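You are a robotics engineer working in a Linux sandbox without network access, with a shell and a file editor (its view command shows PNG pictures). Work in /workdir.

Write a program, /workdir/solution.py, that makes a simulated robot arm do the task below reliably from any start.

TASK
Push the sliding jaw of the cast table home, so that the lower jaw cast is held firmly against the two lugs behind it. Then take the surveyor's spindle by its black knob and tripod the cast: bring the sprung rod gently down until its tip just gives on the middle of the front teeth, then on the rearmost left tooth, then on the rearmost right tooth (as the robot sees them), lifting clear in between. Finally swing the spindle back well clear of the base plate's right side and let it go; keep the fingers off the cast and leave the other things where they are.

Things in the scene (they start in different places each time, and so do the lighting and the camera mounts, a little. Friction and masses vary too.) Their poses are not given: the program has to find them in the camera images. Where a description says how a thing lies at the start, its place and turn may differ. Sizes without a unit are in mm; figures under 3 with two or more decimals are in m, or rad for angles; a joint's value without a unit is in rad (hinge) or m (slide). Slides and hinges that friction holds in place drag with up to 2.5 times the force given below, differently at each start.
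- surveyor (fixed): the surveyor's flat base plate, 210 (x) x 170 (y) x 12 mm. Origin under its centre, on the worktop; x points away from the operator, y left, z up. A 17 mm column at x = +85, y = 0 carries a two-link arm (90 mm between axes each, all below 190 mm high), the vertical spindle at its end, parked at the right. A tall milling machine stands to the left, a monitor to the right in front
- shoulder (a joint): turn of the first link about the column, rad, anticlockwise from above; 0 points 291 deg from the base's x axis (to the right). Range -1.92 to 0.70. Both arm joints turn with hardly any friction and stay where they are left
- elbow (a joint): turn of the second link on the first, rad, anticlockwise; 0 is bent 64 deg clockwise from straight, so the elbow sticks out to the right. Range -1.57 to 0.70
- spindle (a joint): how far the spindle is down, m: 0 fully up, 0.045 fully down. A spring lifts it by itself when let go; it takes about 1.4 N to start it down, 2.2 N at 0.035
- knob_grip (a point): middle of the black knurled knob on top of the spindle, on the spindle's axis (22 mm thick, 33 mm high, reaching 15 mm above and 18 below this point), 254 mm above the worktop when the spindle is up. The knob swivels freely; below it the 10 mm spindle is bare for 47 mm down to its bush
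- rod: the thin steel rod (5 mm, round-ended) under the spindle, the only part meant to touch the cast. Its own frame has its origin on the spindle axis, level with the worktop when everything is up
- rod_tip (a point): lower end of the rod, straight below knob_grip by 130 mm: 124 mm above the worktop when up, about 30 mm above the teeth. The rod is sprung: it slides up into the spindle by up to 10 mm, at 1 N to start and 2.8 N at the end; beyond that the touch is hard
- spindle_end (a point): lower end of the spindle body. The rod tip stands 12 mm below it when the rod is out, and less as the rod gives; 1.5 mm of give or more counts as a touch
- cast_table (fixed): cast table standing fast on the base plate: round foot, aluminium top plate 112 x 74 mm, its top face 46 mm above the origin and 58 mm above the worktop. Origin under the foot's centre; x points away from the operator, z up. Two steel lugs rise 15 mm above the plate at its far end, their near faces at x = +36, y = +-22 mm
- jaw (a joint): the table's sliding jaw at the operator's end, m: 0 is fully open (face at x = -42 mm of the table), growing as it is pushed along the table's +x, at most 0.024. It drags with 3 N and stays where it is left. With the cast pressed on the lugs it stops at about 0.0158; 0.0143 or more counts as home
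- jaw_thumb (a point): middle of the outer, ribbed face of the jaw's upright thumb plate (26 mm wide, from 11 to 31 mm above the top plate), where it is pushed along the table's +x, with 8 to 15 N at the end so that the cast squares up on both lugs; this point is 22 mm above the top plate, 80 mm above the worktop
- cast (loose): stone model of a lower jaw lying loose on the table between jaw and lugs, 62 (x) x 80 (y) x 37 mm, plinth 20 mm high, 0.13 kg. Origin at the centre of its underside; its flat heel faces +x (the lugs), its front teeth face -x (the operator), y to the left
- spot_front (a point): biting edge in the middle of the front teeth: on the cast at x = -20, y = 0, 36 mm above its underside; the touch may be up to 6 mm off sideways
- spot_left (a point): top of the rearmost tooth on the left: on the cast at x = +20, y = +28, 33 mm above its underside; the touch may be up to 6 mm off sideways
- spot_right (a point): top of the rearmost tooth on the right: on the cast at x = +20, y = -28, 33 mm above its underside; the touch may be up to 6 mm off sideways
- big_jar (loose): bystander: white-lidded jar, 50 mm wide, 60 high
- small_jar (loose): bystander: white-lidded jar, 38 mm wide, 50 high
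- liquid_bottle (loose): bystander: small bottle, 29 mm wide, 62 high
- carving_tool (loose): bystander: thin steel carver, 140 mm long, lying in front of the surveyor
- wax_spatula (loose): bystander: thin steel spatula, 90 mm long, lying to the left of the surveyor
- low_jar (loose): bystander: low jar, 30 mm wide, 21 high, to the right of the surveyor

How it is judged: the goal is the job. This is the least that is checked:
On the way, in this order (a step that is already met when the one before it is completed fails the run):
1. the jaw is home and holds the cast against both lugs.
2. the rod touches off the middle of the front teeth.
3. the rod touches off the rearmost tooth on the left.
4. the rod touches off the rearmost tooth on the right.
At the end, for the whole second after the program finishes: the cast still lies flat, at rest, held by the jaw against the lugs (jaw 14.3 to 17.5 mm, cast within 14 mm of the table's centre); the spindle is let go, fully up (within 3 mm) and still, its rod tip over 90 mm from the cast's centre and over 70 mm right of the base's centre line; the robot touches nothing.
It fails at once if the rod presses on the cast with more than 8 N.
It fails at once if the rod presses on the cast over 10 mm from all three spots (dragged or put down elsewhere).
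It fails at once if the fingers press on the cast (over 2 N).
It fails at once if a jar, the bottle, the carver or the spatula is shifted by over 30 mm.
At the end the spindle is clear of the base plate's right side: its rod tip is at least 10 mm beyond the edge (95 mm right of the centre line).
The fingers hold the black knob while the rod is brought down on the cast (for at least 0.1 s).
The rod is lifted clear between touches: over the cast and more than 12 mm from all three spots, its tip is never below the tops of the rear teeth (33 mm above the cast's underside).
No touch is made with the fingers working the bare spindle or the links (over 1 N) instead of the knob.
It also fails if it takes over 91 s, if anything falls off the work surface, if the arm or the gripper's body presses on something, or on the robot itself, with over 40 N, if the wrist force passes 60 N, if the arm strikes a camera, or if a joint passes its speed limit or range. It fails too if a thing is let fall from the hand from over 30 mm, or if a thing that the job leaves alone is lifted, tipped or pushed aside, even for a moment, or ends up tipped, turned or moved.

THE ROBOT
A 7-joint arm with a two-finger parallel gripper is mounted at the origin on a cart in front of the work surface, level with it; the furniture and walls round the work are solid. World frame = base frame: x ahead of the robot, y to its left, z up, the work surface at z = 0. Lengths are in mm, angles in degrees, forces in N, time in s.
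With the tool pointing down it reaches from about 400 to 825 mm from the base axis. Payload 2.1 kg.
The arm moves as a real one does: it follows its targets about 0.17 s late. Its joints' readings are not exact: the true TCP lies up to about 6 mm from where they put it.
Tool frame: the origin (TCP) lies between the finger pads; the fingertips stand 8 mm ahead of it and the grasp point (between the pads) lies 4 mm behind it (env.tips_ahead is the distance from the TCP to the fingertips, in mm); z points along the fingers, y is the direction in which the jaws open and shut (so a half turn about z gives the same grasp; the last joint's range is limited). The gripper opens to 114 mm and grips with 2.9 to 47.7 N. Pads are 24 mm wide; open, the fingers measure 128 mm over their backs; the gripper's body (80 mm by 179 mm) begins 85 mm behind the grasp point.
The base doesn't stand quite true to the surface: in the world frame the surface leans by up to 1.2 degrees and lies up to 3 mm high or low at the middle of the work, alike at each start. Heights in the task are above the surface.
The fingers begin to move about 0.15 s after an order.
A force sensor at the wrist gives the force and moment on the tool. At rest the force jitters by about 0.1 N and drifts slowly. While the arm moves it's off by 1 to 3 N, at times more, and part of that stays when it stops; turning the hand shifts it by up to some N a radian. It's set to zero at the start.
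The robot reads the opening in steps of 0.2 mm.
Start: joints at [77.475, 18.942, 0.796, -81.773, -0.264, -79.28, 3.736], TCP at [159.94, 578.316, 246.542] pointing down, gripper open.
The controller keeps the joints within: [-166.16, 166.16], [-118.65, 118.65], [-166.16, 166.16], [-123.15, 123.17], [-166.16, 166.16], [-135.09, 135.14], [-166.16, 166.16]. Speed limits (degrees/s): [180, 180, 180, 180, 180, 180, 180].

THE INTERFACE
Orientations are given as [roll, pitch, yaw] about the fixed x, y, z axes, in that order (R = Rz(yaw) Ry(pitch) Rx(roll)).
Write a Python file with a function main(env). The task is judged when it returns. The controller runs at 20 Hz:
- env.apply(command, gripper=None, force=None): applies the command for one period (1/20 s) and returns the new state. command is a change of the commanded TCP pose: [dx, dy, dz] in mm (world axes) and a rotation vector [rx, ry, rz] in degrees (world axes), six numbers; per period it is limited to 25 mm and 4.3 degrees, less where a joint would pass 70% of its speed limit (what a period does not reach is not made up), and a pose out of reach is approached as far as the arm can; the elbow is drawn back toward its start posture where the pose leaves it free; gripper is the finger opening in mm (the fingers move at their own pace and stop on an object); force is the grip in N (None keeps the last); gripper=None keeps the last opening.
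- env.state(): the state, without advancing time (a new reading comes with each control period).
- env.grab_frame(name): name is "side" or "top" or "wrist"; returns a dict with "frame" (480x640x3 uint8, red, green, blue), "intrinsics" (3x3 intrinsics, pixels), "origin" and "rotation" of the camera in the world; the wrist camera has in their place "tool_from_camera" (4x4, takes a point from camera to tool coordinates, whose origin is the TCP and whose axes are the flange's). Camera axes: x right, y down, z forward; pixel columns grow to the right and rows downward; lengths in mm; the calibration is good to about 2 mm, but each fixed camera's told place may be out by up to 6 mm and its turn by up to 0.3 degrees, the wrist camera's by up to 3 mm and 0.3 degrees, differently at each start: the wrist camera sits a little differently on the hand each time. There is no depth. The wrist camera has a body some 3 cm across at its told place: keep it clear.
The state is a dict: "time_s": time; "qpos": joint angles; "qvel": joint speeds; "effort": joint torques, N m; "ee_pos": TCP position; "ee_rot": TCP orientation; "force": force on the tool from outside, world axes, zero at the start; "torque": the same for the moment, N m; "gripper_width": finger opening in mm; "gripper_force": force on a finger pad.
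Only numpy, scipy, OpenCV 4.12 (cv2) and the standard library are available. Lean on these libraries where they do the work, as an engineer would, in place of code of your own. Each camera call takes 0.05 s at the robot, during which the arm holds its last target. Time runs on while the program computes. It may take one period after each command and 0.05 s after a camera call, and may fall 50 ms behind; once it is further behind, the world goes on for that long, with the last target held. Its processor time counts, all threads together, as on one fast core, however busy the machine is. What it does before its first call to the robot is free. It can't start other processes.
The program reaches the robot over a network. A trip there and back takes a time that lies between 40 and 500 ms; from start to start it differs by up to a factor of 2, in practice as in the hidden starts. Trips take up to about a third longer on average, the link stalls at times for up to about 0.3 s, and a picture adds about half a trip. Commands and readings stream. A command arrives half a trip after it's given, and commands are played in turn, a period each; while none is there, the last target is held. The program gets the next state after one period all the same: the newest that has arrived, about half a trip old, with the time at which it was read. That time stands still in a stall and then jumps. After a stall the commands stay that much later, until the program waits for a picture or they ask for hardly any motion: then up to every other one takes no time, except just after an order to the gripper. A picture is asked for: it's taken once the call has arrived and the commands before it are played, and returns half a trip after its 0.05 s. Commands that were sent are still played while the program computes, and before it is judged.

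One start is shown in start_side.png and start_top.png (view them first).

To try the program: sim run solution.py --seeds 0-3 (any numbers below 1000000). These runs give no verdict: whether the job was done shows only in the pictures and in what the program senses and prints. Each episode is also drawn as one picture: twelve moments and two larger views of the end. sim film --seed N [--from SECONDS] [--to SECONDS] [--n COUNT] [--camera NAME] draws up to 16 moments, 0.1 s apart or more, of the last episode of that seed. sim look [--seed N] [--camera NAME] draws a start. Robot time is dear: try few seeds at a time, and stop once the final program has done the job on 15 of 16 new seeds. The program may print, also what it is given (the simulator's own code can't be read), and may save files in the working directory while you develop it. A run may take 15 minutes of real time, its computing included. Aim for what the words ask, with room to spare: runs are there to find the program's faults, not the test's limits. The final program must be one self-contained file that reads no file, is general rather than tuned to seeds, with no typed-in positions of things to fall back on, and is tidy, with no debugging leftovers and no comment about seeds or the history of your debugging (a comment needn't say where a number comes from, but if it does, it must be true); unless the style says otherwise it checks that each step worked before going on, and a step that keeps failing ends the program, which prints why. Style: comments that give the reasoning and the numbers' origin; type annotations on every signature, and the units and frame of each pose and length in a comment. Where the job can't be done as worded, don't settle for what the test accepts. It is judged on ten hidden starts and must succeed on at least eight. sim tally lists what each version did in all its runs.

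View /workdir/start_side.png

View /workdir/start_top.png

```bash
cd /workdir; ls -la; sim --help; sim run --help; sim look --help; sim film --help; nproc; python3 -c "import matplotlib; print(matplotlib.__version__)"; python3 --version
```

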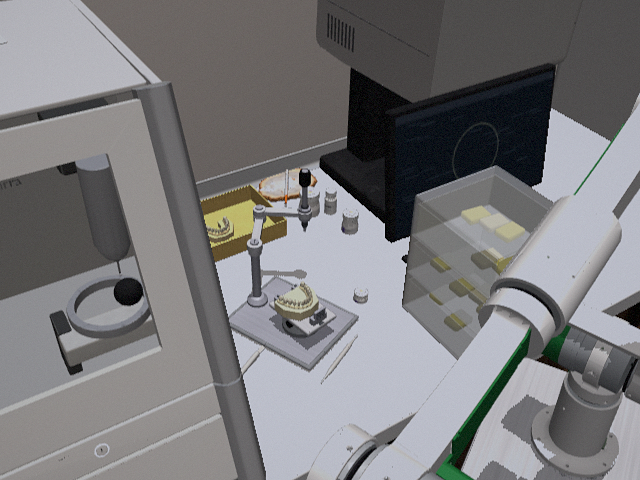

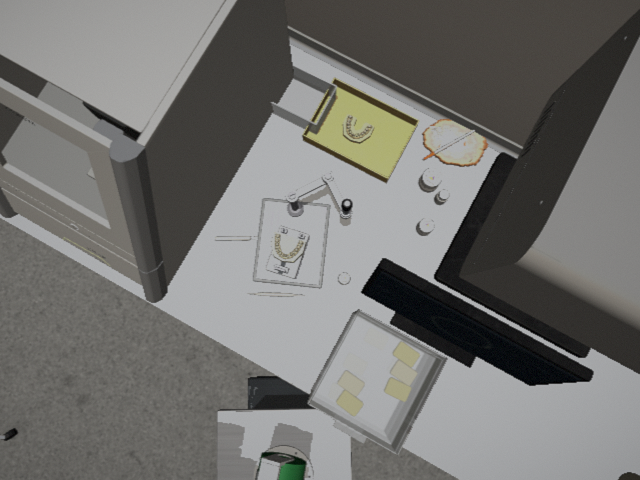

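```text
total 936
drwxr-xr-x  3 agent agent   4096 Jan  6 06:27 .
drwxr-xr-x 23 root  root    4096 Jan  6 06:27 ..
drwxr-xr-x  2 agent agent   4096 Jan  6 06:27 pics
-rw-r--r--  1 agent agent 508920 Jan  1  1970 start_side.png
-rw-r--r--  1 agent agent 432955 Jan  1  1970 start_top.png
usage: sim [-h] {run,look,film,tally} ...

positional arguments:
  {run,look,film,tally}

options:
  -h, --help            show this help message and exit
usage: sim run [-h] [--seeds SEEDS] [--film] program

positional arguments:
  program

options:
  -h, --help     show this help message and exit
  --seeds SEEDS
  --film
usage: sim look [-h] [--seed SEED] [--camera CAMERA]

options:
  -h, --help       show this help message and exit
  --seed SEED
  --camera CAMERA
usage: sim film [-h] [--seed SEED] [--from START] [--to STOP] [--n N]
                [--camera CAMERA]

options:
  -h, --help       show this help message and exit
  --seed SEED
  --from START
  --to STOP
  --n N
  --camera CAMERA
4
Python 3.13.15
Traceback (most recent call last):
  File "<string>", line 1, in <module>
    import matplotlib; print(matplotlib.__version__)
    ^^^^^^^^^^^^^^^^^
ModuleNotFoundError: No module named 'matplotlib'
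```

```bash
cd /workdir; for s in 0 1 2 3; do sim look --seed $s; done; sim look --seed 0 --camera wrist; ls pics; sim tally
```

```text
picture: /workdir/pics/look_1.png
picture: /workdir/pics/look_2.png
picture: /workdir/pics/look_3.png
picture: /workdir/pics/look_4.png
picture: /workdir/pics/look_5.png
look_1.png
look_2.png
look_3.png
look_4.png
look_5.png
no runs yet
```

View /workdir/pics/look_1.png

View /workdir/pics/look_2.png

View /workdir/pics/look_3.png

View /workdir/pics/look_5.png

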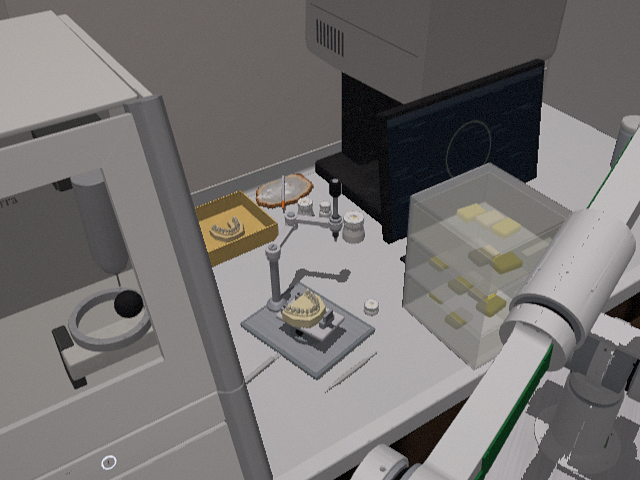

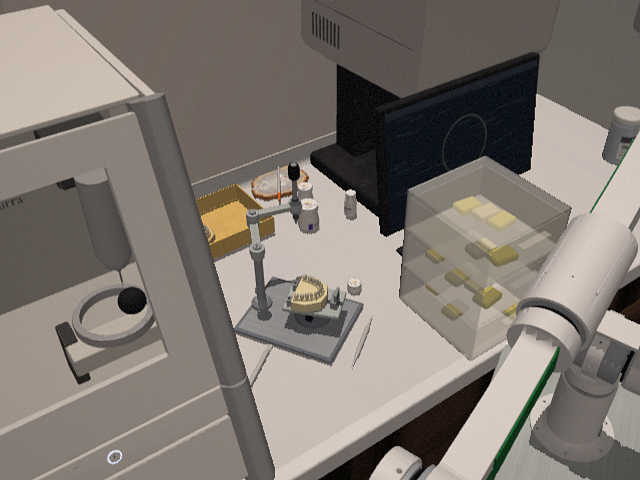

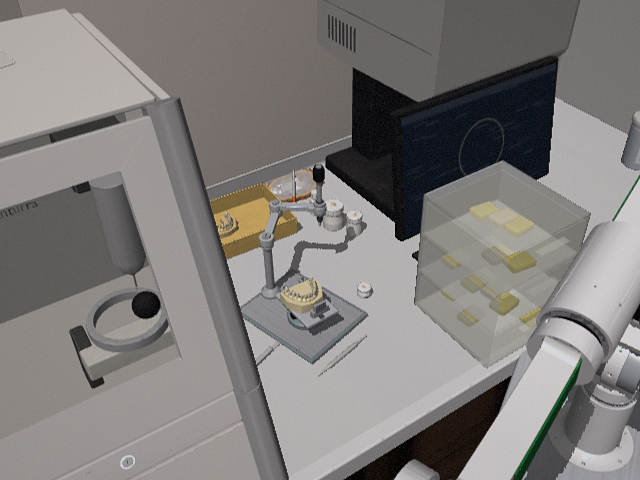

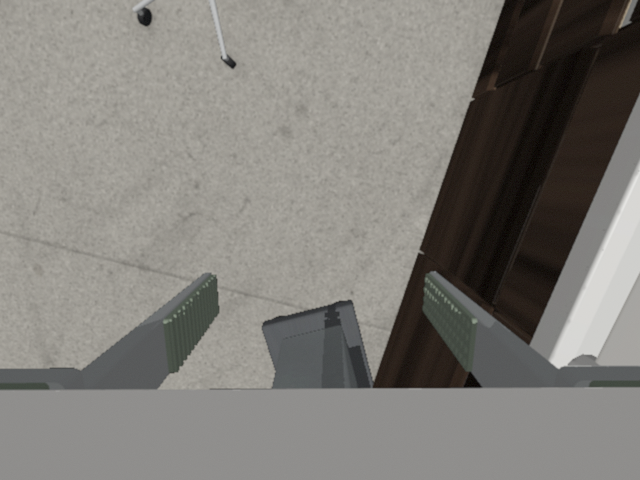

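```bash
cd /workdir; mkdir -p d; cat > probe0.py <<'E'
import numpy as np, pickle, time, os
def main(env):
    s=env.state(); print(s, env.tips_ahead, [a for a in dir(env) if not a.startswith('_')])
    out={'s':s}
    for n in ('side','top','wrist'):
        f=env.grab_frame(n); out[n]=f
        print(n,{k:np.round(v,3).tolist() for k,v in f.items() if k!='frame'}, env.state()['time_s'])
    pickle.dump(out,open('d/p0_%d.pkl'%(time.time()*1000%1e9),'wb'))
E
sim run probe0.py --seeds 0-3; ls d pics
```

```text
seed 0: ran (1.63 s)
  peaks (forces smoothed over 0.04 s; joint_speed as a share of its limit): {'wrist_N': 0.47, 'joint_speed': 0.01}
  printed:
    {'time_s': 0.0, 'qpos': array([ 7.75684694e+01,  1.89418332e+01,  1.00603399e+00, -8.17801023e+01,
            8.29987887e-03, -7.90977980e+01,  3.83011990e+00]), 'qvel': array([-0.47573981, -0.07338471, -0.42608188,  0.00253894, -1.14745254,
            0.17240167, -0.09704301]), 'effort': array([-4.67877202e-01, -2.38589578e+01, -1.15449687e+00,  1.25967476e+01,
           -4.14651789e-01,  6.24350115e-03,  1.18428831e-02]), 'ee_pos': array([155.75874152, 580.59700456, 246.20981124]), 'ee_rot': array([-1.79653817e+02, -1.60199705e-01,  7.46873535e+01]), 'force': array([0., 0., 0.]), 'torque': array([-0.00172107, -0.00111325, -0.00258876]), 'gripper_force': 0.0, 'gripper_width': 113.62799999999999} 8.0 ['Unreachable', 'apply', 'grab_frame', 'state', 'tips_ahead']
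    side {'intrinsics': [[688.337, 0.0, 323.449], [0.0, 688.337, 232.992], [0.0, 0.0, 1.0]], 'origin': [75.05, 821.426, 975.725], 'rotation': [-127.843, -0.287, -154.013]} 0.0917
    top {'intrinsics': [[597.392, 0.0, 319.243], [0.0, 597.392, 240.522], [0.0, 0.0, 1.0]], 'origin': [370.25, -91.397, 1462.774], 'rotation': [-172.057, -0.228, -89.847]} 0.2083
    wrist {'intrinsics': [[338.507, 0.0, 322.046], [0.0, 338.507, 245.013], [0.0, 0.0, 1.0]], 'tool_from_camera': [[-0.002, -0.975, -0.222, 65.538], [1.0, -0.001, -0.001, 1.435], [0.001, -0.222, 0.975, -170.453], [0.0, 0.0, 0.0, 1.0]]} 0.3167
seed 1: ran (1.76 s)
  peaks (forces smoothed over 0.04 s; joint_speed as a share of its limit): {'wrist_N': 0.47, 'joint_speed': 0.01}
  printed:
    {'time_s': 0.0, 'qpos': array([ 7.75691144e+01,  1.89424242e+01,  1.00513457e+00, -8.17807443e+01,
            8.48206480e-03, -7.90960922e+01,  3.82884514e+00]), 'qvel': array([-4.43055906e-01,  9.62071084e-03,  3.43149164e-04,  1.95895326e-01,
           -1.11939646e+00,  2.74667921e-03, -3.30092802e-02]), 'effort': array([-4.66132752e-01, -2.38459774e+01, -1.14825673e+00,  1.26121993e+01,
           -4.03089042e-01,  1.12288719e-02,  1.16396455e-02]), 'ee_pos': array([155.76051632, 580.60115919, 246.19903573]), 'ee_rot': array([-1.79653893e+02, -1.60681150e-01,  7.46883825e+01]), 'force': array([0., 0., 0.]), 'torque': array([ 0.00255461, -0.00584484,  0.00172925]), 'gripper_force': 0.0, 'gripper_width': 113.62799999999999} 8.0 ['Unreachable', 'apply', 'grab_frame', 'state', 'tips_ahead']
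    side {'intrinsics': [[688.337, 0.0, 323.449], [0.0, 688.337, 232.992], [0.0, 0.0, 1.0]], 'origin': [93.042, 826.461, 998.602], 'rotation': [-128.829, -0.631, -155.065]} 0.1167
    top {'intrinsics': [[597.392, 0.0, 319.243], [0.0, 597.392, 240.522], [0.0, 0.0, 1.0]], 'origin': [369.947, -102.096, 1458.315], 'rotation': [-173.457, -0.363, -91.092]} 0.275
    wrist {'intrinsics': [[338.507, 0.0, 322.046], [0.0, 338.507, 245.013], [0.0, 0.0, 1.0]], 'tool_from_camera': [[-0.002, -0.975, -0.222, 65.538], [1.0, -0.001, -0.001, 1.433], [0.001, -0.222, 0.975, -170.454], [0.0, 0.0, 0.0, 1.0]]} 0.425
seed 2: ran (1.63 s)
  peaks (forces smoothed over 0.04 s; joint_speed as a share of its limit): {'wrist_N': 0.47, 'joint_speed': 0.01}
  printed:
    {'time_s': 0.0, 'qpos': array([ 7.75699825e+01,  1.89424463e+01,  1.00554937e+00, -8.17801624e+01,
            7.78039208e-03, -7.90955748e+01,  3.82927495e+00]), 'qvel': array([-0.11290375,  0.09879759, -0.10703258, -0.1604052 , -1.14698777,
           -0.11129728, -0.10209904]), 'effort': array([-4.68111373e-01, -2.38578920e+01, -1.16765692e+00,  1.25966060e+01,
           -4.11095679e-01,  7.12446026e-03, -2.19743729e-03]), 'ee_pos': array([155.75331598, 580.61138653, 246.20352045]), 'ee_rot': array([-1.79654372e+02, -1.61793309e-01,  7.46893386e+01]), 'force': array([0., 0., 0.]), 'torque': array([ 0.00064337,  0.00335651, -0.00182808]), 'gripper_force': 0.0, 'gripper_width': 113.62799999999999} 8.0 ['Unreachable', 'apply', 'grab_frame', 'state', 'tips_ahead']
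    side {'intrinsics': [[688.337, 0.0, 323.449], [0.0, 688.337, 232.992], [0.0, 0.0, 1.0]], 'origin': [98.033, 821.399, 993.609], 'rotation': [-128.75, 0.27, -153.66]} 0.0917
    top {'intrinsics': [[597.392, 0.0, 319.243], [0.0, 597.392, 240.522], [0.0, 0.0, 1.0]], 'origin': [356.735, -109.566, 1487.438], 'rotation': [-172.301, 0.28, -91.676]} 0.2083
    wrist {'intrinsics': [[338.507, 0.0, 322.046], [0.0, 338.507, 245.013], [0.0, 0.0, 1.0]], 'tool_from_camera': [[-0.002, -0.975, -0.222, 65.535], [1.0, -0.001, -0.001, 1.432], [0.001, -0.222, 0.975, -170.456], [0.0, 0.0, 0.0, 1.0]]} 0.3167
seed 3: ran (1.7 s)
  peaks (forces smoothed over 0.04 s; joint_speed as a share of its limit): {'wrist_N': 0.47, 'joint_speed': 0.01}
  printed:
    {'time_s': 0.0, 'qpos': array([ 7.75693569e+01,  1.89423302e+01,  1.00490521e+00, -8.17802357e+01,
            9.35007755e-03, -7.90964320e+01,  3.82947832e+00]), 'qvel': array([-0.22957169,  0.14290949, -0.28508449, -0.10836557, -1.25527284,
           -0.30290247, -0.13124617]), 'effort': array([-4.54932916e-01, -2.38523489e+01, -1.16088001e+00,  1.25847516e+01,
           -4.11433145e-01,  1.46585917e-02,  1.43487038e-02]), 'ee_pos': array([155.75564883, 580.60350941, 246.20357492]), 'ee_rot': array([-1.79653098e+02, -1.60885325e-01,  7.46876104e+01]), 'force': array([0., 0., 0.]), 'torque': array([-0.00170021, -0.00236359, -0.00361435]), 'gripper_force': 0.0, 'gripper_width': 113.62799999999999} 8.0 ['Unreachable', 'apply', 'grab_frame', 'state', 'tips_ahead']
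    side {'intrinsics': [[688.337, 0.0, 323.449], [0.0, 688.337, 232.992], [0.0, 0.0, 1.0]], 'origin': [74.931, 818.936, 990.721], 'rotation': [-128.944, -2.271, -151.178]} 0.1083
    top {'intrinsics': [[597.392, 0.0, 319.243], [0.0, 597.392, 240.522], [0.0, 0.0, 1.0]], 'origin': [371.892, -110.002, 1482.085], 'rotation': [-173.047, 0.135, -90.714]} 0.2417
    wrist {'intrinsics': [[338.507, 0.0, 322.046], [0.0, 338.507, 245.013], [0.0, 0.0, 1.0]], 'tool_from_camera': [[-0.002, -0.975, -0.222, 65.537], [1.0, -0.001, -0.001, 1.434], [0.001, -0.222, 0.975, -170.453], [0.0, 0.0, 0.0, 1.0]]} 0.375
4 run
d:
p0_216950292.pkl
p0_216950314.pkl
p0_216950674.pkl
p0_216950848.pkl

pics:
look_1.png
look_2.png
look_3.png
look_4.png
look_5.png
```

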